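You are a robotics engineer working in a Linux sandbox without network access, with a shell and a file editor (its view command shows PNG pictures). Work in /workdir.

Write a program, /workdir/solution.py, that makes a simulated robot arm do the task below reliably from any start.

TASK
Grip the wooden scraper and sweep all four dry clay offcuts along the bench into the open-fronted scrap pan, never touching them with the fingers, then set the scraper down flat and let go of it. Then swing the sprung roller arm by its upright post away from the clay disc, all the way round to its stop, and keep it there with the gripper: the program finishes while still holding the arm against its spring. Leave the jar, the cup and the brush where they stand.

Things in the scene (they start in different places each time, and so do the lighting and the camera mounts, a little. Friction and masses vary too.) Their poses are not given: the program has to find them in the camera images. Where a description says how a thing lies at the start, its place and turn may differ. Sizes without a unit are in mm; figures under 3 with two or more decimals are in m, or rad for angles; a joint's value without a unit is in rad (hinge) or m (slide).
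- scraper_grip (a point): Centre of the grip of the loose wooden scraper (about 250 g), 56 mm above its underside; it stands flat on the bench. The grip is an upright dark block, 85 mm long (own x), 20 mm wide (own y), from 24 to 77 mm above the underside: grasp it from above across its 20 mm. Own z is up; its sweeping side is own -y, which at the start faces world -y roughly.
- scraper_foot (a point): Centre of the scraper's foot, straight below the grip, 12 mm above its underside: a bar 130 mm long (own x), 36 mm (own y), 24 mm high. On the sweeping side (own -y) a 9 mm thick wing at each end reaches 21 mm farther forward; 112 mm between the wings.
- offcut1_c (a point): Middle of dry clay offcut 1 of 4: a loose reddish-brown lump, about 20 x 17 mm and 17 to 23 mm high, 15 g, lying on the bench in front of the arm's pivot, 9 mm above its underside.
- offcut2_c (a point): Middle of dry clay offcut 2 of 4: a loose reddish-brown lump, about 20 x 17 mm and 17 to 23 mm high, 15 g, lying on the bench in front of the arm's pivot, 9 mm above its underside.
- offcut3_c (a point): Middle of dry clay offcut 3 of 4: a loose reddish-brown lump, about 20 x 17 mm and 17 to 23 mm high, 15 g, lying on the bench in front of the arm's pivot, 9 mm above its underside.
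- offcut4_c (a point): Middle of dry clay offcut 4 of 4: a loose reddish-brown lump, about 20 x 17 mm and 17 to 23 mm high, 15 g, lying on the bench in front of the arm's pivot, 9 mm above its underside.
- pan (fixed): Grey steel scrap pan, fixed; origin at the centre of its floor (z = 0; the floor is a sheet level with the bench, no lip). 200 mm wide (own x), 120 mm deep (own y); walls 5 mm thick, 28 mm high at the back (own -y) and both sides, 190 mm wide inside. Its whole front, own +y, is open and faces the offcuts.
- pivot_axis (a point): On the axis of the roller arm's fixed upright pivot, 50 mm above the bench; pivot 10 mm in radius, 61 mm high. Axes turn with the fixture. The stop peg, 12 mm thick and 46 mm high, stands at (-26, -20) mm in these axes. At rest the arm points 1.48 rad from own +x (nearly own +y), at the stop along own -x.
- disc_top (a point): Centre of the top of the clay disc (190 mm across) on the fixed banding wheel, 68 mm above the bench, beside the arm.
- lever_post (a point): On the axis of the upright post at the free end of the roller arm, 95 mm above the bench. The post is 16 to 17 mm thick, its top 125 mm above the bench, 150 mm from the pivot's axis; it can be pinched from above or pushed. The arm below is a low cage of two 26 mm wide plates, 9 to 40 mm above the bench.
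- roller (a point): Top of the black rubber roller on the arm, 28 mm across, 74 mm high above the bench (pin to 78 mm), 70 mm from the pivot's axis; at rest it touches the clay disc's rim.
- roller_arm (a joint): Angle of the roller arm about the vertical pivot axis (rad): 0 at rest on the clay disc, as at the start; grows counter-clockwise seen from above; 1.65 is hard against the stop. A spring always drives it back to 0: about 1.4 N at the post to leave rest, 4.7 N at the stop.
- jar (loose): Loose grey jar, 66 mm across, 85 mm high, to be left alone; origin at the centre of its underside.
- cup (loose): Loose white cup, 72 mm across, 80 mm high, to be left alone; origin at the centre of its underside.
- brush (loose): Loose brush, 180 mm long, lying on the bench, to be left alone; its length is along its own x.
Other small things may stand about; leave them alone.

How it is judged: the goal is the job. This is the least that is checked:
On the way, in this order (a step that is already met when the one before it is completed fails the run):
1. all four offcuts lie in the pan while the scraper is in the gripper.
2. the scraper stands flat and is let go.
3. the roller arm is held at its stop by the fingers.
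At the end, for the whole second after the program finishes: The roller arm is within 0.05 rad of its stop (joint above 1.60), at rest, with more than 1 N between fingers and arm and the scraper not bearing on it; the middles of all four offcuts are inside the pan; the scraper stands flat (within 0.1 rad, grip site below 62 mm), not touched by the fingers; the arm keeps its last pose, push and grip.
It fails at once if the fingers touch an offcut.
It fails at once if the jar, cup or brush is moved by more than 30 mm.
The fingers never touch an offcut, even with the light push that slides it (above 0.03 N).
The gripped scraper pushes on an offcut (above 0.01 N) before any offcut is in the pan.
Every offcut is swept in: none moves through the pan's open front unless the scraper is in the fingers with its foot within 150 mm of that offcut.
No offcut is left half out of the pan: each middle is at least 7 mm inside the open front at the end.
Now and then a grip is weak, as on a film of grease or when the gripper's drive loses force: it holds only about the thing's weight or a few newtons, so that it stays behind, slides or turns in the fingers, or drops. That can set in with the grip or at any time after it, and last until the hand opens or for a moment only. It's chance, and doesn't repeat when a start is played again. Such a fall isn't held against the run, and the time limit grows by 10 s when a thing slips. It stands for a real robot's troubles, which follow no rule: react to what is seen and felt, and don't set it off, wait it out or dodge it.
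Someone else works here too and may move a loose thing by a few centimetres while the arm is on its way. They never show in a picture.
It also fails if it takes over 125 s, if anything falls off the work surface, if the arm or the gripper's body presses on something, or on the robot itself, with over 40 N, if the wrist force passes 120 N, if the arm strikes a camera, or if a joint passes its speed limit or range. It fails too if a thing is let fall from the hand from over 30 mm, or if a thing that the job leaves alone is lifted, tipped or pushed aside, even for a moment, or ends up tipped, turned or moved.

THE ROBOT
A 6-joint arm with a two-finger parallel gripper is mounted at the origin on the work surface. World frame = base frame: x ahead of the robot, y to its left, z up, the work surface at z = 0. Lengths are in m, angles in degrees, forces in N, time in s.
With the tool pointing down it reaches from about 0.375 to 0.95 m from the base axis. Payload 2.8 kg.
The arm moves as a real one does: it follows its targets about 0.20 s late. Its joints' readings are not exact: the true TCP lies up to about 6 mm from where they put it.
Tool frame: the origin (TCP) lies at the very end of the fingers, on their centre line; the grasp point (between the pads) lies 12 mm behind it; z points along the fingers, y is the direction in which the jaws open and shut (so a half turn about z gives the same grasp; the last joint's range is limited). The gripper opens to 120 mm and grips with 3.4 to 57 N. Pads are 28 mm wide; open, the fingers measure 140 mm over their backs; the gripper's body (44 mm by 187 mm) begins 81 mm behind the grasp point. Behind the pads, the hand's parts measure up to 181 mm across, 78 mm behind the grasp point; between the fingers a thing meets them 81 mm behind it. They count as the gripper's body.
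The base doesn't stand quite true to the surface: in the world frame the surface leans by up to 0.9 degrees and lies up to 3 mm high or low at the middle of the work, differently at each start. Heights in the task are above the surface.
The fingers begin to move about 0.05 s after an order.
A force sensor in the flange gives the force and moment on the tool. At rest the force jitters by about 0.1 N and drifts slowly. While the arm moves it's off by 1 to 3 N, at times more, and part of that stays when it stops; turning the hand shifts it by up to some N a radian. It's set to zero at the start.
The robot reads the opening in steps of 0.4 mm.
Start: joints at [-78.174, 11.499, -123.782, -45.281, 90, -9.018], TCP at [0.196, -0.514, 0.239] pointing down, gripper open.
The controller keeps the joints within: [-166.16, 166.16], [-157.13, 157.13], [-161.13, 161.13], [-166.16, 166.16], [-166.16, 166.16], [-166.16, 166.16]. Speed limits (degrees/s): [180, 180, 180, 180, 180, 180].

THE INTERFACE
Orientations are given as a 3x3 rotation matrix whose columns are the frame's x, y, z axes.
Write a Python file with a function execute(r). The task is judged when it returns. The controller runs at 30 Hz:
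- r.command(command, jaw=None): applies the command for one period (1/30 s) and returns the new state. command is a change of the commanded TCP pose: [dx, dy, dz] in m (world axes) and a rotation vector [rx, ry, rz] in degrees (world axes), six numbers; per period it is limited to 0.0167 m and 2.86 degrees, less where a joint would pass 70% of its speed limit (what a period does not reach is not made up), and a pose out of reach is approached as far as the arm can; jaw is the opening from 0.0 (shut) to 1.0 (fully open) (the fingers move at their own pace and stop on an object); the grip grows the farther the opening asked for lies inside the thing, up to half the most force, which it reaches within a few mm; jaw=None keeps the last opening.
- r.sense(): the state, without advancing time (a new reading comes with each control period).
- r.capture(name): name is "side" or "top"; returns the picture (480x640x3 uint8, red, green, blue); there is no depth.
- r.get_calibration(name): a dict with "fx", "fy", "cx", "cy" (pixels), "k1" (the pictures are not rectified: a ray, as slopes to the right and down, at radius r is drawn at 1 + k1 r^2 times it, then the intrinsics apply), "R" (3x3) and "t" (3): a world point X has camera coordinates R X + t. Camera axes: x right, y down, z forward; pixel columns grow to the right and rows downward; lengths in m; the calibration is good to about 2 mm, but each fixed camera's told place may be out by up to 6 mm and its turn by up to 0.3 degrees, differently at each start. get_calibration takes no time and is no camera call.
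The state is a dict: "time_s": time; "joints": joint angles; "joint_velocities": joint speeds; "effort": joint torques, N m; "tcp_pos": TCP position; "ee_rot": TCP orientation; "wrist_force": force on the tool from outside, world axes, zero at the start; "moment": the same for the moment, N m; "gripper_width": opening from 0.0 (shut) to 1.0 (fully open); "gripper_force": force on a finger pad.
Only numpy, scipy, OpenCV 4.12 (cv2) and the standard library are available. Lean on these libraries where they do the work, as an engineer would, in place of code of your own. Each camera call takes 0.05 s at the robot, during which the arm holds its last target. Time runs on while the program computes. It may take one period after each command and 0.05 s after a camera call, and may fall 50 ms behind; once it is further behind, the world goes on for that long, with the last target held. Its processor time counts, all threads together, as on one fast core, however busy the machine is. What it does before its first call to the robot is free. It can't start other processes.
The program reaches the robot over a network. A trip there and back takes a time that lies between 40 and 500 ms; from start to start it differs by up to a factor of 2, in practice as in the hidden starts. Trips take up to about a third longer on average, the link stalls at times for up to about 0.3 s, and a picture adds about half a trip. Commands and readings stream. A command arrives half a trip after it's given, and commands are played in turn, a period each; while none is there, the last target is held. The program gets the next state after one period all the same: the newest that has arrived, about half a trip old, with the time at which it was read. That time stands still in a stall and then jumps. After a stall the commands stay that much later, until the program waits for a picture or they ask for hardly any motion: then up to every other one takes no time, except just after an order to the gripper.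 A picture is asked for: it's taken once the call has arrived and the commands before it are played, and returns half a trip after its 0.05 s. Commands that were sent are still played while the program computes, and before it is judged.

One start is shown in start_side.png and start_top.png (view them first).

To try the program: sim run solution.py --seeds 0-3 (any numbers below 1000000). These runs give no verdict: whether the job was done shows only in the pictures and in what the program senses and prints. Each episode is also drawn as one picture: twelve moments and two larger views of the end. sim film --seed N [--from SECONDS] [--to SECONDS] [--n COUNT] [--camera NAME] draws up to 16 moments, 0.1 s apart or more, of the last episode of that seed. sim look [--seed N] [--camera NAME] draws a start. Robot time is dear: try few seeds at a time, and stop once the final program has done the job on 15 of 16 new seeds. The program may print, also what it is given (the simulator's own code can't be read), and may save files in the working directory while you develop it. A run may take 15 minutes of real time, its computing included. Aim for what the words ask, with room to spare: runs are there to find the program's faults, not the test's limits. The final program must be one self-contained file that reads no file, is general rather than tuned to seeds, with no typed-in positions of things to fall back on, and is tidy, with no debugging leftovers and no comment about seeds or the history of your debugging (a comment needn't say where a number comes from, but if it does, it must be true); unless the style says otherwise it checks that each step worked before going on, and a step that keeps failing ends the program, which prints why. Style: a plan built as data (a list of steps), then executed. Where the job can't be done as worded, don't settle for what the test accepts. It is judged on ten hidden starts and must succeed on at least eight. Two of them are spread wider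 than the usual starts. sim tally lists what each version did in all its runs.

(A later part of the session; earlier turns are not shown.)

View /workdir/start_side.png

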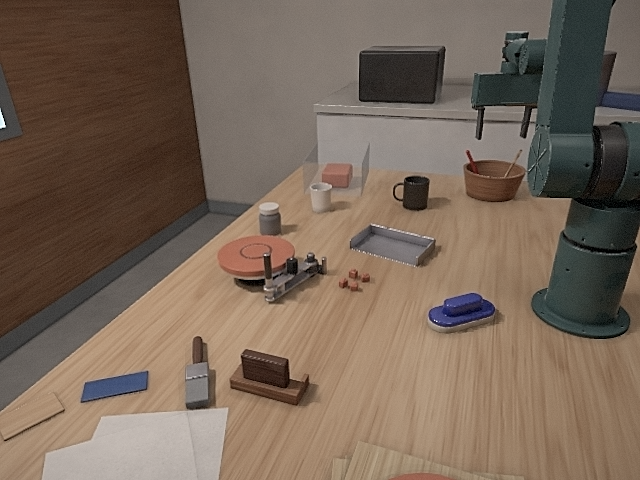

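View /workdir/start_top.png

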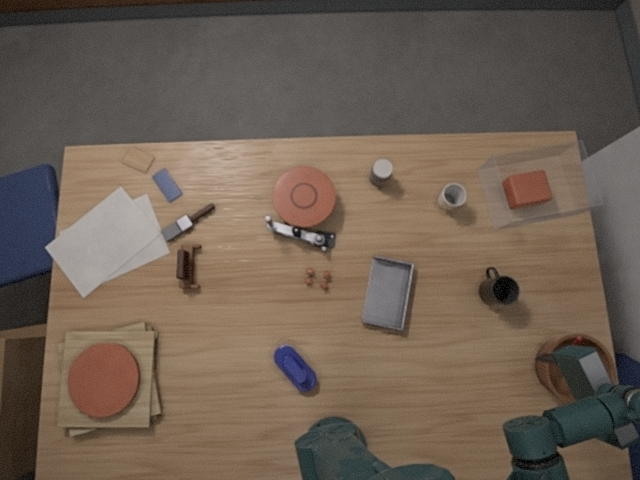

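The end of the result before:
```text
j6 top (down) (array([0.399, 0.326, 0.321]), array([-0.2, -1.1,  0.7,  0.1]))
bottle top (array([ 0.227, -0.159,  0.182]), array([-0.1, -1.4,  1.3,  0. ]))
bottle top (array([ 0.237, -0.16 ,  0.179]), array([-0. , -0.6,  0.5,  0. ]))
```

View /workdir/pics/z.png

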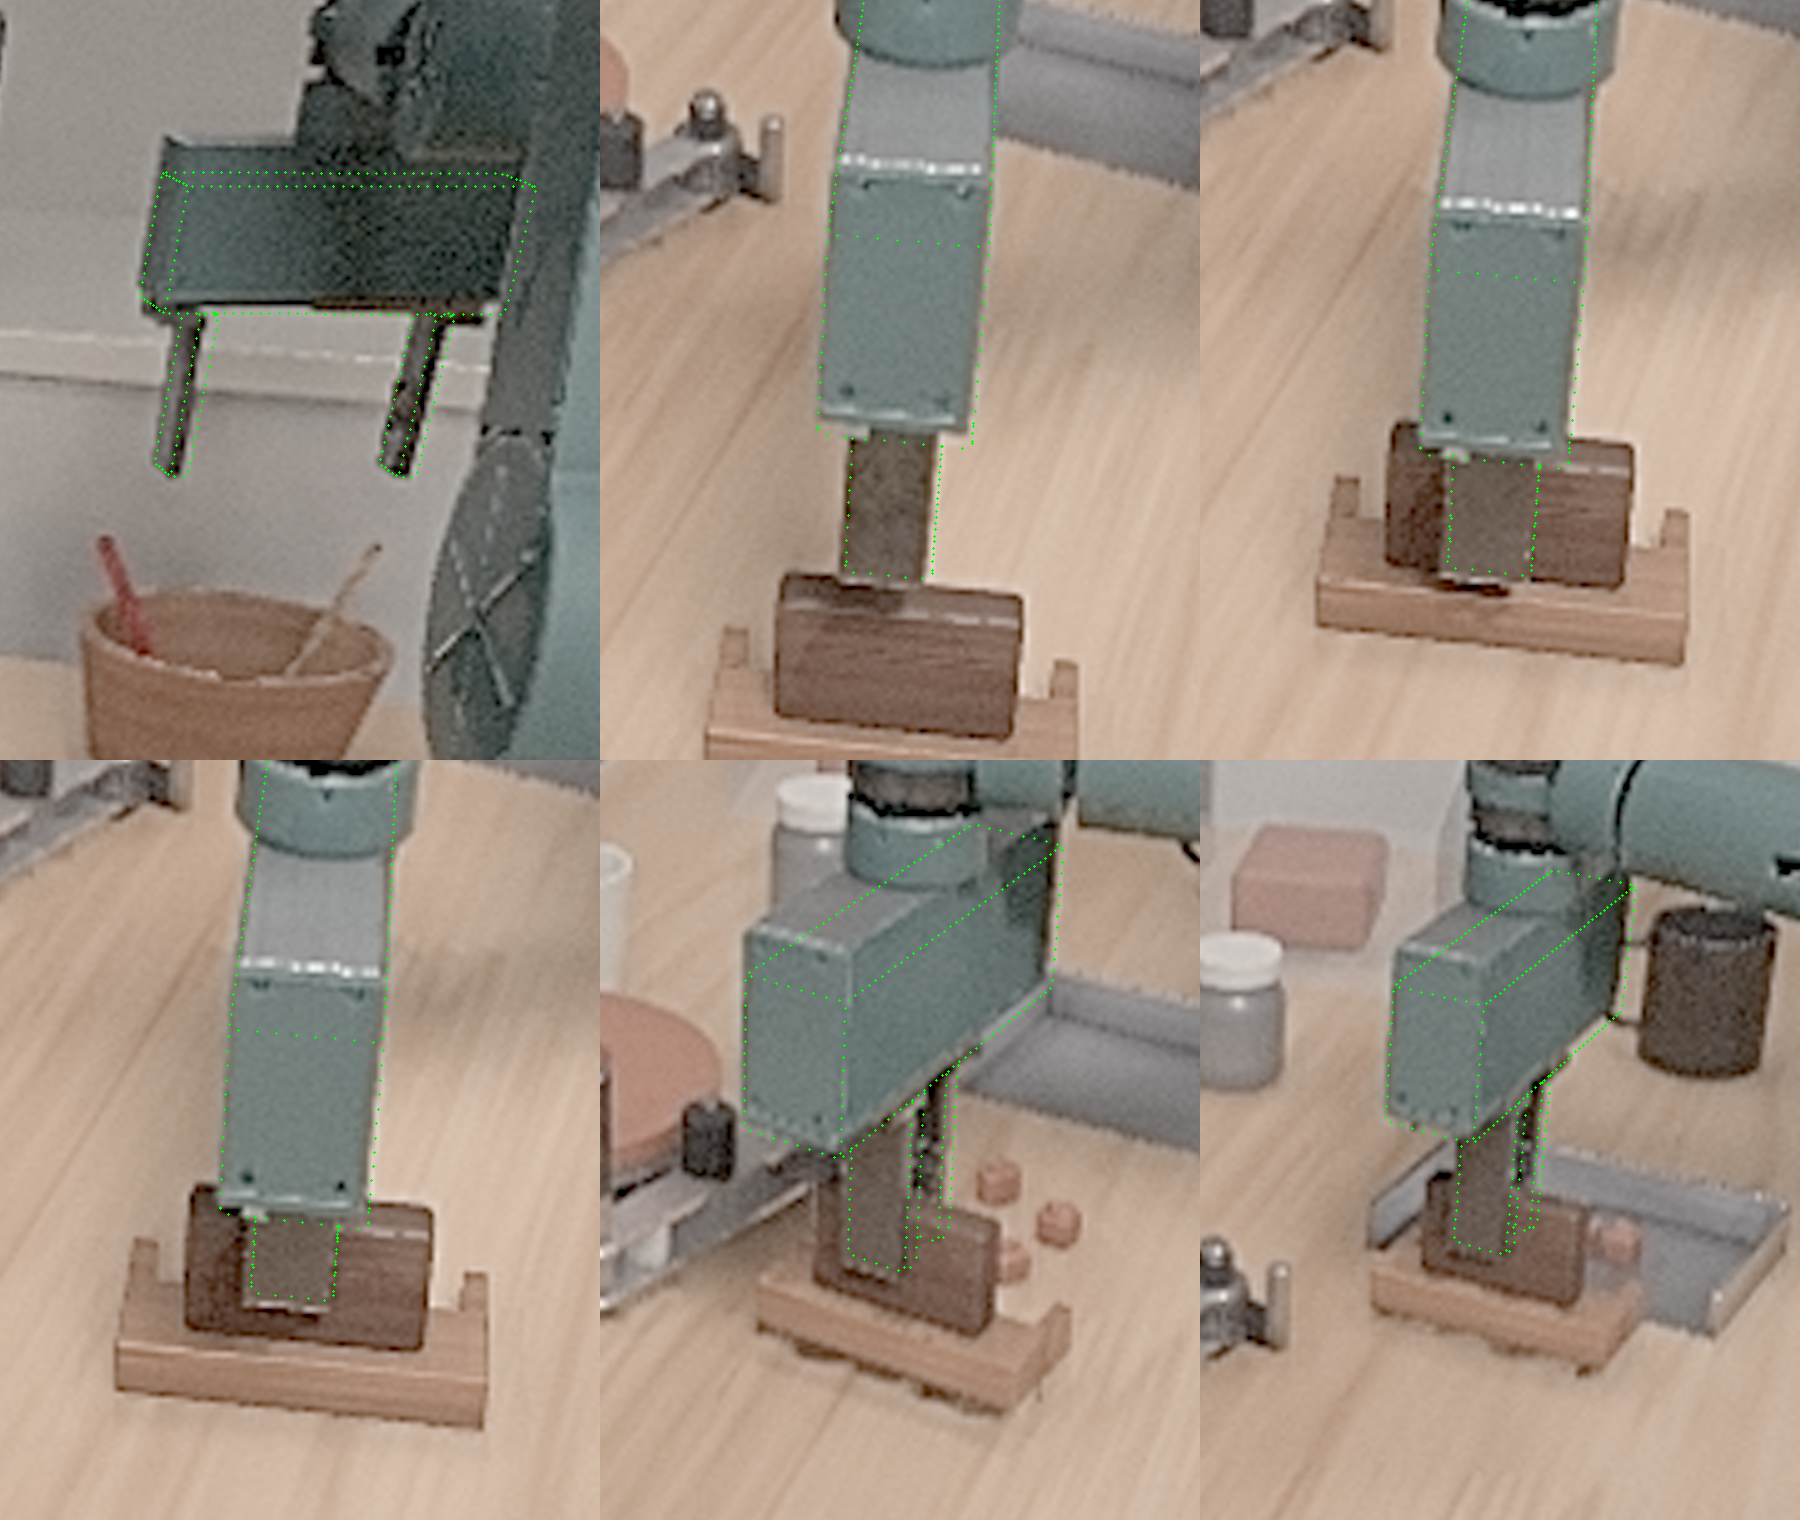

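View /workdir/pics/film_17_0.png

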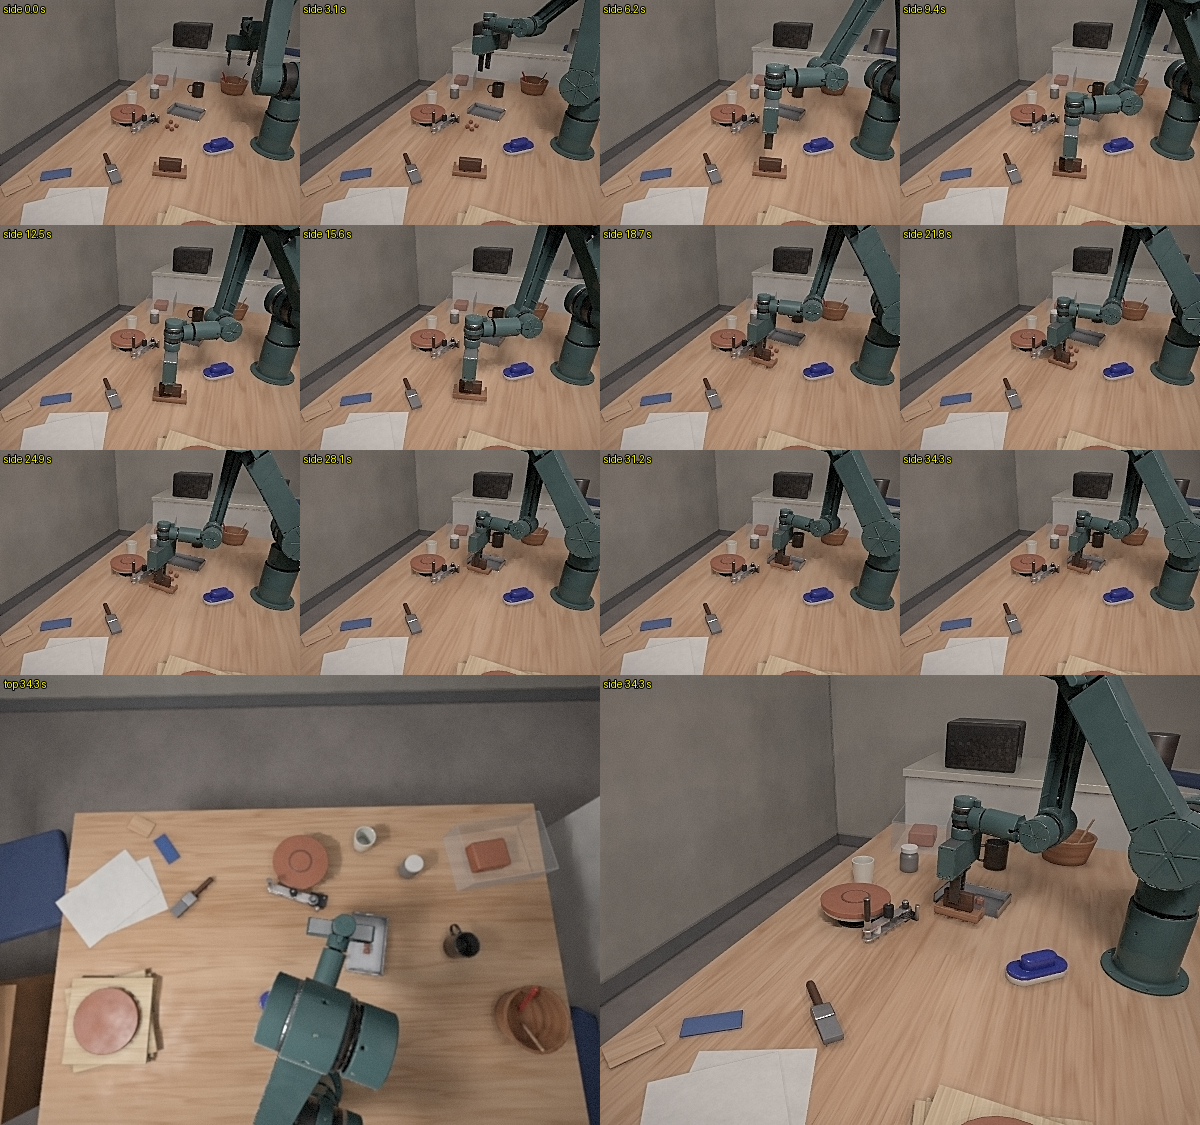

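```bash
cd /workdir; cat > solution.py <<'E'
"""Sweep four clay offcuts into the pan with the scraper, then hold the roller arm at its stop.

Things are found by fitting their shapes to the two pictures. The cameras and the bench are
tied to the robot by also fitting the hand. The job itself is the list PLAN at the end.

A pose is (x, y, yaw, height above the bench), in m and rad. Shapes are written in mm.
"""
from collections import Counter, deque, namedtuple

import cv2
import numpy as np
from scipy import ndimage, optimize
from scipy.spatial.transform import Rotation

cv2.setNumThreads(1)


class Failure(Exception):
    """A step did not do what it should."""


class Slip(Failure):
    """The scraper is no longer held as it was gripped."""


# ------------------------------------------------------------------ geometry

def unit(angle):
    return np.stack([np.cos(angle), np.sin(angle)], -1)


def wrap(angle):
    return (angle + np.pi) % (2 * np.pi) - np.pi


def place(poses, points):
    """Own-frame points (n, 2 or 3) on the bench, for one pose or an array of poses."""
    poses, points = np.asarray(poses), np.asarray(points)
    x, y, yaw, z = (poses[..., k, None] for k in range(4))
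    c, s = np.cos(yaw), np.sin(yaw)
    flat = [x + c * points[:, 0] - s * points[:, 1], y + s * points[:, 0] + c * points[:, 1]]
    return np.stack(flat + [z + points[:, 2]] if points.shape[1] == 3 else flat, -1)


def own(pose, points):
    """Bench points (..., 2 or 3) in the frame of a pose."""
    points = np.asarray(points)
    flat = (points[..., :2] - pose[:2]) @ unit(np.array([pose[2], pose[2] + np.pi / 2])).T
    return np.concatenate([flat, points[..., 2:] - pose[3]], -1)


def shifted(pose, dx=0.0, dy=0.0, dyaw=0.0, dz=0.0):
    """The pose moved along its own axes."""
    return np.array([*place(pose, [[dx, dy]])[0], pose[2] + dyaw, pose[3] + dz])


def at_height(pose, height):
    return np.append(pose[:3], height)


def grid(*axes):
    return np.stack(np.meshgrid(*axes, indexing="ij"), -1).reshape(-1, len(axes))


def span(half, step):
    count = int(np.ceil(half / step - 1e-6))
    return np.linspace(-half, half, 2 * count + 1)


def patch(x0, x1, y0, y1, step=12):
    """Points filling a rectangle."""
    return grid((x0 + x1) / 2 + span((x1 - x0) / 2, step), (y0 + y1) / 2 + span((y1 - y0) / 2, step)) / 1e3


def border(x0, x1, y0, y1, step=12):
    """Points along the sides of a rectangle."""
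    sides = (x0, x1, y0, y0), (x0, x1, y1, y1), (x0, x0, y0, y1), (x1, x1, y0, y1)
    return np.vstack([patch(*side, step) for side in sides])


def circle(x, y, radius, count=24):
    return ([x, y] + radius * unit(np.linspace(0, 2 * np.pi, count, endpoint=False))) / 1e3


EDGE_STEP = 0.005     # spacing of the points on a shape's edges
SKIN = 0.0003         # so that a shape does not hide its own surface


class Box:
    def __init__(self, x0, x1, y0, y1, z0, z1):
        self.lo, self.hi = np.array([x0, y0, z0]) / 1e3, np.array([x1, y1, z1]) / 1e3
        self.top = self.hi[2]

    def distance(self, xy):
        gap = np.maximum(self.lo[:2] - xy, xy - self.hi[:2])
        return np.linalg.norm(np.maximum(gap, 0), axis=-1) + np.minimum(gap.max(-1), 0)

    def blocks(self, points, rays):
        a, b = (self.lo + SKIN - points) / rays, (self.hi - SKIN - points) / rays
        return np.minimum(a, b).max(1).clip(0) < np.maximum(a, b).min(1)

    def edges(self, eye):
        """Points on each edge, with the edge's direction."""
        for axis in range(3):
            count = max(1, int((self.hi - self.lo)[axis] / EDGE_STEP))
            axes = list(zip(self.lo, self.hi))
            axes[axis] = np.linspace(self.lo[axis], self.hi[axis], 2 * count + 1)[1::2]
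            yield grid(*axes), np.tile(np.eye(3)[axis], (4 * count, 1))


class Cylinder:
    def __init__(self, x, y, radius, z0, z1):
        self.centre, self.radius = np.array([x, y]) / 1e3, radius / 1e3
        self.bottom, self.top = z0 / 1e3, z1 / 1e3

    def distance(self, xy):
        return np.linalg.norm(xy - self.centre, axis=-1) - self.radius

    def blocks(self, points, rays):
        enter, leave = ((z - points[:, 2]) / rays[:, 2] for z in (self.bottom + SKIN, self.top - SKIN))
        nearest = ((self.centre - points[:, :2]) * rays[:, :2]).sum(1) / (rays[:, :2] ** 2).sum(1)
        along = np.clip(nearest, enter.clip(0), leave)
        return (leave > 0) & (self.distance(points[:, :2] + along[:, None] * rays[:, :2]) < -SKIN)

    def edges(self, eye):
        """Points on the top rim and on the outline seen from the eye, with their directions."""
        turns = np.linspace(0, 2 * np.pi, max(10, int(2 * np.pi * self.radius / EDGE_STEP)), endpoint=False)
        rim = self.centre + self.radius * unit(turns)
        yield np.c_[rim, np.full(len(rim), self.top)], np.c_[unit(turns + np.pi / 2), np.zeros(len(rim))]
        sight = np.arctan2(*(eye[:2] - self.centre)[::-1])
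        for xy in self.centre + self.radius * unit(sight + np.array([-0.5, 0.5]) * np.pi):
            line = grid(xy[:1], xy[1:], np.arange(self.bottom + EDGE_STEP / 2, self.top, EDGE_STEP))
            yield line, np.tile([0, 0, 1.0], (len(line), 1))


def distance(xy, solids, pose):
    """How far bench points lie outside a thing, seen from above."""
    local = own(pose, xy)
    return np.min([solid.distance(local) for solid in solids], 0)


def hidden(points, eye, things):
    """Which bench points the things, each (solids, pose), hide from the eye."""
    mask = np.zeros(len(points), bool)
    for solids, pose in things:
        local = own(pose, points)
        rays = own(pose, eye) - local + 1e-9
        for solid in solids:
            mask |= solid.blocks(local, rays)
    return mask


# ------------------------------------------------------------------ the things

GRIP_WIDTH, GRIP_TOP = 0.020, 0.077
FOOT_FRONT, WING_TIPS, WING_GAP = 0.018, 0.039, 0.056      # from the scraper's centre
SCRAPER = [Box(-42.5, 42.5, -10, 10, 23, 77), Box(-65, 65, -18, 18, 0, 24),
           Box(-65, -56, -39, -17, 0, 24), Box(56, 65, -39, -17, 0, 24)]
FOOTPRINT = np.vstack([border(-65, 65, -18, 18), patch(-65, -65, -39, -28), patch(65, 65, -39, -28),
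                       patch(-56, -56, -39, -39), patch(56, 56, -39, -39), patch(-48, 48, 0, 0, 24)])

PAN_FRONT, PAN_INSIDE = 0.060, 0.095                       # from the pan's centre
PAN_WALLS = [Box(-100, 100, -60, -55, 0, 28), Box(-100, -95, -60, 60, 0, 28), Box(95, 100, -60, 60, 0, 28)]
PAN = PAN_WALLS + [Box(-100, 100, -60, 60, -1, 0)]

OFFCUT_COUNT, OFFCUT_RADIUS = 4, 0.013

# The roller arm's frame lies on the pivot's axis, with x toward the post at rest.
REST_ANGLE, STOP_ANGLE = 1.48, 1.65
POST_RADIUS, POST_WIDTH, POST_TOP = 0.150, 0.0165, 0.125
PEG_XY = own(np.array([0, 0, REST_ANGLE, 0]), [-26, -20])
DISC_XY = (78.5, -108)                                     # measured in the pictures
ARM = [Cylinder(150, 0, 8.25, 40, 125), Cylinder(70, 0, 14, 42, 74), Cylinder(0, 0, 10, 48, 61),
       Cylinder(*PEG_XY, 6, 5, 46), Box(0, 150, -13, 13, 36, 40), Box(0, 150, -13, 13, 9, 13)]
DISC = [Cylinder(*DISC_XY, 95, 54, 68)]
FIXTURE = ARM + DISC + [Box(-48, 20, -22, 22, 0, 6), Cylinder(150, 0, 14, 9, 40)]

FULL_OPENING = 0.120
WRIST = [Cylinder(0, 0, 36, 181, 275)]


def hand_shape(opening):
    """Fingers and body, from the fingertips up; the jaws open along y."""
    half = opening * 500
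    return [Box(-14, 14, half, half + 10, 0, 95), Box(-14, 14, -half - 10, -half, 0, 95),
            Box(-22, 22, -93.5, 93.5, 95, 181)]


# ------------------------------------------------------------------ cameras

class Camera:
    """A camera that takes points in bench coordinates."""

    def __init__(self, calibration):
        self.focal = np.array([calibration["fx"], calibration["fy"]])
        self.centre = np.array([calibration["cx"], calibration["cy"]])
        self.k1 = calibration["k1"]
        self.rotation = self.told_rotation = np.array(calibration["R"], float)
        self.eye = self.told_eye = -self.rotation.T @ calibration["t"]

    def project(self, points):
        seen = (points - self.eye) @ self.rotation.T
        ray = seen[..., :2] / seen[..., 2:]
        return ray * (1 + self.k1 * (ray ** 2).sum(-1, keepdims=True)) * self.focal + self.centre


class Frames:
    """Keeps the cameras, the bench and the robot's readings in agreement with what was seen."""

    WORK_CENTRE = np.array([0.5, 0.1, 0.0])
    # Expected errors: each camera's place and turn, the bench's height and lean, the TCP reading.
    SPREAD = np.array(([0.003] * 3 + [0.003] * 3) * 2 + [0.002, 0.008, 0.008] + [0.003] * 3)
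    PIXEL_SPREAD = 0.4

    def __init__(self, calibrations):
        self.cameras = {name: Camera(calibration) for name, calibration in calibrations.items()}
        self.landmarks = []      # (bench point whose height is known, its pixel in each camera)
        self.sightings = []      # (point as the robot reads it, camera, pixel)
        self.apply(np.zeros(len(self.SPREAD)))

    def apply(self, errors):
        self.lean = Rotation.from_rotvec([errors[13], errors[14], 0]).as_matrix()
        origin = self.WORK_CENTRE - self.lean @ self.WORK_CENTRE + [0, 0, errors[12]]
        self.origin = origin - errors[15:18]
        for camera, (shift, twist) in zip(self.cameras.values(), errors[:12].reshape(2, 2, 3)):
            camera.rotation = Rotation.from_rotvec(twist).as_matrix() @ camera.told_rotation @ self.lean
            camera.eye = (camera.told_eye + shift - origin) @ self.lean

    def adjust(self):
        """Least-squares estimate of the errors from all landmarks and sightings of the hand."""
        count = len(self.SPREAD)

        def residuals(values):
            self.apply(values[:count] * self.SPREAD)
            misses = [camera.project(self.to_bench(point)) - pixel for point, camera, pixel in self.sightings]
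            for (point, pixels), shift in zip(self.landmarks, values[count:].reshape(-1, 2)):
                moved = point + np.append(shift, 0) / 1e3
                misses += [camera.project(moved) - pixel for camera, pixel in pixels]
            scaled = np.ravel(misses) / self.PIXEL_SPREAD
            return np.append(values[:count], scaled / (1 + (scaled / 2) ** 2) ** 0.25)

        start = np.zeros(count + 2 * len(self.landmarks))
        return residuals(optimize.least_squares(residuals, start, method="lm", ftol=1e-3).x)

    def to_robot(self, point):
        return self.lean @ point + self.origin

    def to_bench(self, point):
        return (point - self.origin) @ self.lean


# ------------------------------------------------------------------ pictures

CELL = 0.004
MAP_X, MAP_Y = np.arange(0.15, 0.95, CELL), np.arange(-0.55, 0.65, CELL)
MAP = grid(MAP_X, MAP_Y).reshape(len(MAP_X), len(MAP_Y), 2)


def sample(image, pixels):
    """The image at pixels (..., n, 2), interpolated."""
    rows = np.ascontiguousarray(pixels, np.float32).reshape(-1, pixels.shape[-2], 2)
    parts = [cv2.remap(image, rows[k:k + 30000], None, cv2.INTER_LINEAR, borderMode=cv2.BORDER_REPLICATE)
             for k in range(0, len(rows), 30000)]
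    return np.concatenate(parts).reshape(pixels.shape[:-1] + image.shape[2:])


def on_map(image, xy):
    return sample(image, (xy - MAP[0, 0])[..., ::-1] / CELL)


def ramp(image, lo, hi):
    return np.clip((image - lo) / (hi - lo), 0, 1).astype(np.float32)


class View:
    """A picture as cues (dark, red, yellow, grey) relative to the bench's own colour."""

    def __init__(self, camera, picture):
        self.camera = camera
        smooth = cv2.GaussianBlur(picture.astype(np.float32), (0, 0), 0.7)
        mix = np.float32([[1 / 3, 1 / 3, 1 / 3], [1, -1, 0], [0, 1, -1]])
        cues = cv2.transform(np.log(smooth + 8), mix)
        middle = grid(np.arange(0.3, 0.8, 0.01), np.arange(-0.35, 0.45, 0.01), [0.0])
        bench = np.median(sample(cues, camera.project(middle)), 0)
        light, self.red, self.yellow = cv2.split(cues - bench)
        self.dark, self.grey = -light, -(self.red + self.yellow) / (bench[1] + bench[2])
        sharp = cv2.transform(np.log(smooth + 25), mix * np.float32([[1], [3], [2]]))
        self.slopes = [[cv2.Sobel(image, cv2.CV_32F, *axis, scale=gain / 8) for axis in ((1, 0), (0, 1))]
                       for image, gain in ((cv2.GaussianBlur(sharp, (0, 0), 1.0), 1.6), (sharp, 1))]

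    def plan(self, image, height):
        """The image as a map of the level at that height."""
        return sample(image, self.camera.project(np.dstack([MAP, np.full(MAP.shape[:2], height)])))


def outline(camera, solids, pose, blockers):
    """Own-frame points on a thing's visible edges, and the edges' normals in the picture."""
    eye = own(pose, camera.eye)
    points, along = map(np.vstack, zip(*(edge for solid in solids for edge in solid.edges(eye))))
    seen = ~hidden(place(pose, points), camera.eye, [(solids, pose), *blockers])
    points, along = points[seen], along[seen]
    tangent = camera.project(place(pose, points + 0.001 * along)) - camera.project(place(pose, points))
    return points, np.float32(tangent[:, ::-1] * [1, -1] / np.linalg.norm(tangent, axis=1, keepdims=True))


Fit = namedtuple("Fit", "pose tilt strength")


def fit(views, solids, pose, x=0.0, y=0.0, yaw=0.0, z=0.0, tilt=0.0, blockers=()):
    """Move a thing, by up to about the given amounts in its own axes (tilt is about own y),
    until its edges lie on the pictures' edges. The strength of the fit is from 0 to 1."""
    outlines = [outline(view.camera, solids, pose, blockers) for view in views]
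    if min(len(points) for points, _ in outlines) < 20:
        return Fit(pose, 0.0, 0.0)
    cloud = np.vstack([points for points, _ in outlines])
    middle, size = cloud.mean(0), np.linalg.norm(cloud[:, :2].std(0))
    terms = []
    for view, (points, normals) in zip(views, outlines):
        arms = points - middle
        moves = [[1, 0, 0], [0, 1, 0], np.cross([0, 0, 1], arms), [0, 0, 1], np.cross([0, 1, 0], arms)]
        pixels = view.camera.project(place(pose, points))
        rates = [(view.camera.project(place(pose, points + 1e-4 * np.array(move))) - pixels) / 1e-4 for move in moves]
        terms.append((view, np.float32(pixels), np.float32(rates).reshape(5, -1), normals))

    def strength(changes, sharp):
        total = 0
        for view, pixels, rates, normals in terms:
            moved = pixels + (np.float32(changes) @ rates).reshape(len(changes), -1, 2)
            across, down = (sample(slope, moved) for slope in view.slopes[sharp])
            step = across * normals[:, :1] + down * normals[:, 1:]
            step = np.sqrt(np.einsum("ijk,ijk->ij", step, step))
            total = total + (step / (step + 0.1)).mean(1)
        return total / len(terms)

    reach = np.array([x, y, yaw, z, tilt])
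    steps = np.minimum(reach, 0.004 / np.array([1, 1, 1.5 * size, 1, 1.5 * size]))
    axes = [span(half, step) if half else [0.0] for half, step in zip(reach, steps)]
    changes = grid(*axes)
    scores = strength(changes, 0)
    peaks = scores == ndimage.maximum_filter(scores.reshape([len(axis) for axis in axes]), 3).ravel()
    around = grid(*([-step, 0, step] if step else [0.0] for step in steps))
    results = []
    for change in changes[peaks][np.argsort(-scores[peaks])[:3]]:
        for scale in (0.5, 0.3, 0.2, 0.1, 0.05):
            nearby = strength(change + scale * around, 1)
            change = change + scale * around[nearby.argmax()]
        results.append((nearby.max(), change))
    best, (dx, dy, dyaw, dz, dtilt) = max(results, key=lambda result: result[0])
    return Fit(shifted(shifted(pose, *(middle[:2] + [dx, dy]), dyaw, dz), *-middle[:2]), dtilt, best)


def matches(layers, yaws, allowed, count=1):
    """The best (score, pose) for templates on maps. A layer is (map, own-frame points, weight)."""
    rows, columns = (slice(hit.min(), hit.max() + 1) for hit in np.nonzero(allowed))
    margin = 60
    padded = [np.pad(cv2.blur(image, (2, 2)) * np.float32(weight / len(points)), margin)
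              for image, points, weight in layers]
    scores = np.zeros((len(yaws),) + allowed[rows, columns].shape, np.float32)
    for score, yaw in zip(scores, yaws):
        for image, (_, points, _) in zip(padded, layers):
            for i, j in np.ceil(place([0, 0, yaw, 0], points) / CELL).astype(int) + margin:
                score += image[i:, j:][rows, columns]
    best = np.where(allowed[rows, columns], scores.max(0), -np.inf)
    found = []
    for _ in range(count):
        i, j = np.unravel_index(best.argmax(), best.shape)
        found.append((best[i, j], np.array([*MAP[rows, columns][i, j], yaws[scores[:, i, j].argmax()], 0.0])))
        best[max(i - 3, 0):i + 4, max(j - 3, 0):j + 4] = -np.inf
    return found


def within(xy, radius):
    return np.linalg.norm(MAP - xy, axis=-1) < radius


NEAREST_REACH, FARTHEST_REACH = 0.385, 0.93
WORKSPACE = within(0, FARTHEST_REACH) & ~within(0, 0.3)


def find_arm(top):
    """The roller arm: a grey bar with a black roller, beside a red disc."""
    grey = top.plan(ramp(top.grey, 0.3, 0.7), 0.04)
    red = top.plan(ramp(top.red, 0.05, 0.13), 0.068)
    dark = top.plan(ramp(top.dark, 0.3, 1.0), 0.068)
    disc = [(red, circle(0, 0, 86), 1), (red, circle(0, 0, 104), -1)]
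    bar = [(grey, patch(-20, 152, -8, 8) - np.divide(DISC_XY, 1e3), 1),
           (grey, patch(20, 152, 32, 32) - np.divide(DISC_XY, 1e3), -0.5),
           (dark, circle(70, 0, 8, 6) - np.divide(DISC_XY, 1e3), 0.3)]
    discs = [within(pose[:2], 0.006) for _, pose in matches(disc, [0.0], WORKSPACE, 5)]
    score, pose = max((matches(disc + bar, np.radians(np.arange(0, 180, 3)), near)[0] for near in discs),
                      key=lambda match: match[0])
    if score < 1.2:
        raise Failure("the roller arm and its disc are not in the top picture")
    return fit([top], ARM + DISC, shifted(pose, *np.divide(DISC_XY, -1e3)), x=0.008, y=0.008, yaw=0.05).pose


def find_pan(top, arm):
    """The pan: a grey rectangle whose open front looks toward the pivot's side."""
    grey = top.plan(ramp(top.grey, 0.3, 0.7), 0.014)
    layers = [(grey, patch(-92, 92, -52, 52, 30), 1), (grey, border(-110, 110, -70, 70, 24), -1)]
    score, pose = matches(layers, np.radians(np.arange(-90, 90, 5)), WORKSPACE & within(arm[:2], 0.45))[0]
    if score < 0.6:
        raise Failure("the pan is not in the top picture")
    if own(pose, arm[:2])[1] < 0:
        pose[2] = wrap(pose[2] + np.pi)
    return fit([top], PAN, pose, x=0.008, y=0.008, yaw=0.08).pose


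def find_scraper(views, allowed, blockers=()):
    """The scraper standing on the bench: a dark block on a reddish foot."""
    layers = []
    for view in views:
        dark, red = ramp(view.dark, 0.2, 0.9), view.plan(ramp(view.red, 0.02, 0.1), 0.02)
        foot = np.vstack([patch(-60, 60, -12, 12, 20), patch(-60, -60, -34, -24), patch(60, 60, -34, -24)])
        beside = np.vstack([patch(-78, -78, -20, 12), patch(78, 78, -20, 12), patch(-50, 50, 50, 50, 25)])
        layers += [(view.plan(dark, 0.07) + view.plan(dark, 0.04), patch(-36, 36, 0, 0), 0.25),
                   (red, foot, 1), (red, beside, -0.7)]
    candidates = matches(layers, np.radians(np.arange(-90, 91, 10)), allowed, 3)
    best = max((fit(views, SCRAPER, pose, x=0.012, y=0.016, yaw=0.18, blockers=blockers) for _, pose in candidates),
               key=lambda result: result.strength)
    return fit(views, SCRAPER, best.pose, x=0.004, y=0.004, yaw=0.05, blockers=blockers)


def find_offcuts(top, pan, others):
    """Middles of the small red lumps in the pan and before it, and how much clay each shows.
    others are the things, each (solids, pose), that must not be taken for clay."""
    step, height = 0.002, 0.012
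    axes = span(0.2, step), np.arange(-0.07, 0.4, step)
    points = place(pan, grid(*axes, [height]))
    shape = len(axes[0]), len(axes[1])
    red = sample(top.red, top.camera.project(points).reshape(*shape, 2))
    covered = hidden(points - [0, 0, height], top.camera.eye, others).reshape(shape)
    covered = ndimage.binary_dilation(covered, iterations=3)
    disk = cv2.getStructuringElement(cv2.MORPH_ELLIPSE, (29, 29))
    ground = np.minimum(cv2.morphologyEx(red, cv2.MORPH_OPEN, disk), 0)
    level = cv2.GaussianBlur(red, (0, 0), 1.5)
    clay = ~covered & (level > 0.5 * (ground + 0.2))
    labels, count = ndimage.label(clay)
    lumps = []
    for label in range(1, count + 1):
        lump = labels == label
        lumps.append((points.reshape(*shape, 3)[lump][:, :2], level[lump].max()))
    return lumps
E
cat > dev/t1.py <<'E'
import sys;sys.path.insert(0,'/workdir')
from common import load
from solution import *
import time,pickle
def draw(im,view,solids,pose,k,bl=()):
    p,_=outline(view.camera,solids,pose,bl)
    for u in view.camera.project(place(pose,p)): cv2.circle(im,tuple(np.rint((u+.5)*k-.5).astype(int)),1,(0,255,0),-1)
def crop(im,view,pose,off,k,w=200,h=150):
    u=np.rint(view.camera.project(place(pose,[off]))[0]*k).astype(int);im=np.pad(im,((300,300),(300,300),(0,0)))
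    return im[u[1]+300-h:u[1]+300+h,u[0]+300-w:u[0]+300+w]
def mark(F,views,poses,pt):
    F.landmarks.append((place(poses[0],[pt])[0],[(v.camera,v.camera.project(place(p,[pt])[0])) for v,p in zip(views,poses)]))
if __name__=='__main__':
  out={n:[] for n in 'sap'}
  for i in range(16):
    d=load(i);T=[time.process_time()];tick=lambda:T.append(time.process_time())
    F=Frames(d['cal']);top,side=V=[View(F.cameras[n],d[n][0]) for n in('top','side')];tick()
    arm=find_arm(top);tick();pan=find_pan(top,arm);tick()
    a2=fit([side],ARM+DISC,arm,x=.036,y=.024).pose
    p2=fit([side],PAN,pan+a2-arm,x=.012,y=.02).pose;tick()
    mark(F,V,[fit([v],ARM,a,x=.003,y=.003,blockers=[(DISC,a)]).pose for v,a in zip(V,(arm,a2))],[.09,0,.05]);mark(F,V,(pan,p2),[0,0,.015]);F.adjust();tick()
    s=find_scraper(V,WORKSPACE);tick()
    ss=[fit([v],SCRAPER,s.pose,x=.004,y=.004) for v in V];mark(F,V,[f.pose for f in ss],[0,0,.035]);res=F.adjust()
    s=fit(V,SCRAPER,s.pose,x=.004,y=.004,yaw=.04);A=fit(V,ARM,arm,x=.008,y=.008,yaw=.04,blockers=[(DISC,arm),(SCRAPER,s.pose)]);P=fit(V,PAN,pan,x=.008,y=.008,yaw=.04);tick()
    so=find_scraper([side],within(s.pose[:2]+[.03,-.02],.1));tick()
    L=find_offcuts(top,P.pose,[(FIXTURE,A.pose),(SCRAPER,s.pose)]);tick()
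    dc=fit(V,DISC,A.pose,x=.004,y=.004).pose
    print(i,np.diff(T).round(2),'res',np.abs(res[:18]).max().round(1),np.abs(res[18:]).max().round(1),'str %.2f %.2f %.2f side %.2f'%(A.strength,P.strength,s.strength,so.strength),((so.pose-s.pose)*1e3).round()[:3],((ss[1].pose-ss[0].pose)*1e3).round()[:2],'disc',(own(A.pose,dc[:2])*1e3).round(1))
    print('     ',[(len(p),round(float(m),2),(own(shifted(A.pose,dyaw=-1.48),p.mean(0))*1e3).round().tolist()) for p,m in L])
    for n,v in zip(('top','side'),V):
        im=cv2.resize(d[n][0],None,fx=4,fy=4,interpolation=cv2.INTER_CUBIC)
        for sl,po in((ARM+DISC,A.pose),(SCRAPER,s.pose),(PAN,P.pose)):draw(im,v,sl,po,4)
        out['s'].append(crop(im,v,s.pose,[0,0,.03],4,170,120));out['a'].append(crop(im,v,A.pose,[.07,0,.05],4,170,120));out['p'].append(crop(im,v,P.pose,[0,0,.01],4,170,150))
  for n in out: cv2.imwrite('/workdir/pics/f_%s.png'%n,np.vstack([np.hstack((out[n]+out[n][:4])[k:k+6]) for k in range(0,36,6)])[...,::-1])
E
OMP_NUM_THREADS=1 OPENBLAS_NUM_THREADS=1 python3 dev/t1.py
```

View /workdir/pics/f_a.png

```text
0 [0.61 0.22 0.14 0.02 0.04 0.18 0.08 0.06 0.1 ] res 0.7 0.5 str 0.55 0.51 0.57 side 0.61 [-0. -0. -3.] [-0. -6.] disc [1.8 2. ]
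      [(64, 0.15, [-130.0, -35.0]), (72, 0.16, [-125.0, 10.0]), (2, 0.0, [-98.0, -283.0]), (75, 0.15, [-95.0, 2.0]), (8, 0.01, [-76.0, -281.0]), (64, 0.14, [-85.0, -51.0]), (23, 0.15, [37.0, 25.0]), (1, 0.12, [45.0, 14.0]), (1, 0.11, [47.0, 12.0])]
1 [0.35 0.22 0.09 0.02 0.03 0.17 0.09 0.08 0.1 ] res 0.4 1.6 str 0.54 0.53 0.48 side 0.49 [-0. -0. 12.] [ 1. -7.] disc [2.8 2.4]
      [(61, 0.17, [-137.0, 10.0]), (82, 0.17, [-131.0, -49.0]), (78, 0.17, [-95.0, -34.0]), (62, 0.15, [-90.0, 7.0]), (1, 0.1, [31.0, 43.0])]
2 [0.2  0.21 0.09 0.02 0.03 0.2  0.09 0.06 0.1 ] res 0.9 1.8 str 0.54 0.55 0.52 side 0.56 [-0. -0.  1.] [7. 1.] disc [ 0.8 -0. ]
      [(4, 0.03, [-210.0, -273.0]), (89, 0.17, [-136.0, -38.0]), (77, 0.16, [-127.0, 15.0]), (57, 0.15, [-94.0, 11.0]), (55, 0.15, [-93.0, -37.0]), (3, 0.01, [-128.0, -285.0]), (1, 0.11, [34.0, 38.0]), (4, 0.13, [36.0, 32.0]), (6, 0.14, [40.0, 24.0]), (1, 0.12, [43.0, 19.0]), (1, 0.12, [45.0, 16.0]), (1, 0.12, [47.0, 14.0]), (1, 0.11, [48.0, 12.0]), (1, 0.11, [50.0, 10.0]), (1, 0.1, [52.0, 7.0])]
3 [0.22 0.21 0.08 0.02 0.03 0.19 0.09 0.08 0.1 ] res 0.4 1.6 str 0.56 0.53 0.55 side 0.57 [-0.  0. -5.] [3. 3.] disc [-0.2  0.6]
      [(56, 0.15, [-134.0, 17.0]), (67, 0.16, [-130.0, -46.0]), (51, 0.15, [-98.0, 23.0]), (54, 0.15, [-95.0, -38.0]), (1, 0.11, [68.0, -14.0]), (1, 0.1, [70.0, -16.0]), (2, 0.11, [73.0, -18.0]), (1, 0.1, [77.0, -21.0])]
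4 [0.04 0.2  0.08 0.02 0.03 0.18 0.08 0.08 0.1 ] res 0.9 0.5 str 0.61 0.50 0.53 side 0.60 [ 0.  0. -1.] [-0. -1.] disc [1.2 1.6]
      [(184, 0.17, [-119.0, -44.0]), (95, 0.18, [-130.0, 15.0]), (92, 0.17, [-100.0, 3.0]), (62, 0.16, [41.0, 22.0]), (7, 0.12, [40.0, 127.0])]
5 [0.18 0.21 0.08 0.02 0.04 0.19 0.08 0.07 0.1 ] res 1.2 0.9 str 0.54 0.51 0.44 side 0.49 [-0.  0. -1.] [ 1. -6.] disc [1.2 2.2]
      [(91, 0.21, [-127.0, 22.0]), (81, 0.19, [-129.0, -37.0]), (101, 0.17, [-90.0, 22.0]), (88, 0.18, [-94.0, -33.0]), (14, 0.14, [47.0, 132.0]), (40, 0.15, [38.0, 26.0]), (1, 0.11, [54.0, 141.0]), (1, 0.11, [57.0, 143.0]), (1, 0.11, [49.0, 13.0]), (1, 0.11, [51.0, 10.0]), (1, 0.1, [53.0, 8.0])]
6 [0.07 0.18 0.07 0.02 0.04 0.13 0.08 0.07 0.1 ] res 0.6 1.7 str 0.50 0.47 0.45 side 0.54 [ 0. -0. -9.] [-2. -6.] disc [3.4 1.8]
      [(95, 0.16, [-140.0, 2.0]), (91, 0.15, [-131.0, -51.0]), (86, 0.15, [-99.0, -34.0]), (70, 0.15, [-93.0, 1.0]), (5, 0.12, [32.0, 31.0]), (2, 0.11, [35.0, 25.0]), (45, 0.14, [50.0, 134.0]), (2, 0.11, [36.0, 21.0]), (1, 0.11, [38.0, 18.0]), (2, 0.12, [40.0, 15.0]), (1, 0.11, [42.0, 12.0]), (1, 0.11, [44.0, 10.0])]
7 [0.08 0.2  0.06 0.01 0.02 0.16 0.07 0.07 0.1 ] res 0.5 0.2 str 0.56 0.52 0.52 side 0.55 [ 0. -0. -3.] [-0. -1.] disc [0.  0.8]
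      [(69, 0.17, [-134.0, 11.0]), (74, 0.16, [-138.0, -32.0]), (80, 0.17, [-91.0, 5.0]), (69, 0.16, [-93.0, -32.0]), (157, 0.19, [57.0, 3.0])]
8 [0.04 0.22 0.09 0.02 0.03 0.18 0.08 0.08 0.11] res 0.7 1.7 str 0.54 0.50 0.43 side 0.49 [-0. -0. -4.] [ 1. -6.] disc [ 3.6 -0.4]
      [(94, 0.16, [-134.0, 18.0]), (89, 0.16, [-135.0, -38.0]), (89, 0.16, [-96.0, -43.0]), (91, 0.17, [-86.0, 8.0])]
9 [0.04 0.22 0.09 0.02 0.04 0.2  0.1  0.08 0.11] res 1.1 0.6 str 0.55 0.51 0.45 side 0.48 [ 0. -0. -7.] [2. 1.] disc [1.2 1. ]
      [(50, 0.16, [-129.0, 15.0]), (53, 0.15, [-126.0, -35.0]), (50, 0.16, [-86.0, 8.0]), (48, 0.14, [-90.0, -41.0]), (5, 0.13, [41.0, 122.0]), (1, 0.11, [33.0, 35.0]), (2, 0.12, [45.0, 127.0]), (1, 0.11, [34.0, 31.0]), (1, 0.1, [47.0, 130.0]), (1, 0.1, [36.0, 26.0]), (1, 0.1, [37.0, 24.0])]
10 [0.07 0.2  0.08 0.02 0.05 0.18 0.11 0.07 0.1 ] res 1.3 2.6 str 0.50 0.53 0.45 side 0.47 [-0.  0.  2.] [-5.  3.] disc [5.4 2. ]
      [(21, 0.01, [-151.0, -286.0]), (84, 0.15, [-138.0, -40.0]), (19, 0.0, [-100.0, -279.0]), (80, 0.15, [-134.0, 16.0]), (87, 0.15, [-99.0, -32.0]), (101, 0.15, [-96.0, 17.0])]
11 [0.04 0.21 0.08 0.02 0.03 0.18 0.08 0.07 0.09] res 1.1 1.4 str 0.47 0.49 0.42 side 0.47 [ 0. -0. -0.] [-0. -7.] disc [2.2 0.8]
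      [(58, 0.15, [-132.0, -33.0]), (52, 0.14, [-134.0, 15.0]), (77, 0.14, [-94.0, 17.0]), (61, 0.13, [-89.0, -37.0]), (1, 0.11, [36.0, 23.0]), (25, 0.09, [42.0, 132.0])]
12 [0.04 0.2  0.08 0.02 0.03 0.19 0.08 0.07 0.1 ] res 0.8 0.3 str 0.61 0.59 0.48 side 0.61 [-0.  0.  4.] [1. 4.] disc [2.4 1.6]
      [(85, 0.15, [-136.0, 25.0]), (185, 0.16, [-115.0, -33.0]), (83, 0.15, [-93.0, 25.0]), (1, 0.1, [43.0, 129.0]), (1, 0.1, [46.0, 133.0]), (3, 0.12, [60.0, 151.0])]
13 [0.04 0.2  0.08 0.02 0.03 0.17 0.08 0.07 0.1 ] res 1.1 1.3 str 0.52 0.52 0.49 side 0.57 [-0. -0. -2.] [ 1. -8.] disc [1.6 1.4]
      [(53, 0.14, [-133.0, 2.0]), (18, 0.11, [-128.0, -35.0]), (33, 0.12, [-94.0, 15.0]), (36, 0.12, [-99.0, -44.0])]
14 [0.05 0.22 0.08 0.02 0.03 0.19 0.07 0.08 0.1 ] res 0.7 0.9 str 0.61 0.54 0.46 side 0.55 [  0.  -0. -16.] [ 1. -3.] disc [1.6 1.2]
      [(109, 0.21, [-133.0, -40.0]), (80, 0.18, [-136.0, 14.0]), (112, 0.19, [-90.0, -36.0]), (107, 0.18, [-92.0, 18.0]), (7, 0.14, [32.0, 33.0]), (19, 0.07, [27.0, 183.0]), (2, 0.12, [35.0, 26.0]), (1, 0.11, [37.0, 23.0]), (1, 0.1, [40.0, 19.0]), (38, 0.21, [49.0, 141.0]), (57, 0.16, [55.0, 181.0])]
15 [0.04 0.2  0.08 0.02 0.03 0.17 0.08 0.08 0.1 ] res 1.3 0.8 str 0.61 0.53 0.44 side 0.56 [  0.  -0. -11.] [ 2. -2.] disc [2.8 4.4]
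      [(1, 0.11, [-181.0, 126.0]), (103, 0.18, [-138.0, 8.0]), (104, 0.17, [-137.0, -28.0]), (90, 0.17, [-98.0, 22.0]), (89, 0.17, [-95.0, -29.0]), (24, 0.15, [36.0, 31.0]), (51, 0.16, [51.0, 147.0]), (1, 0.12, [46.0, 18.0]), (1, 0.12, [48.0, 16.0])]
```

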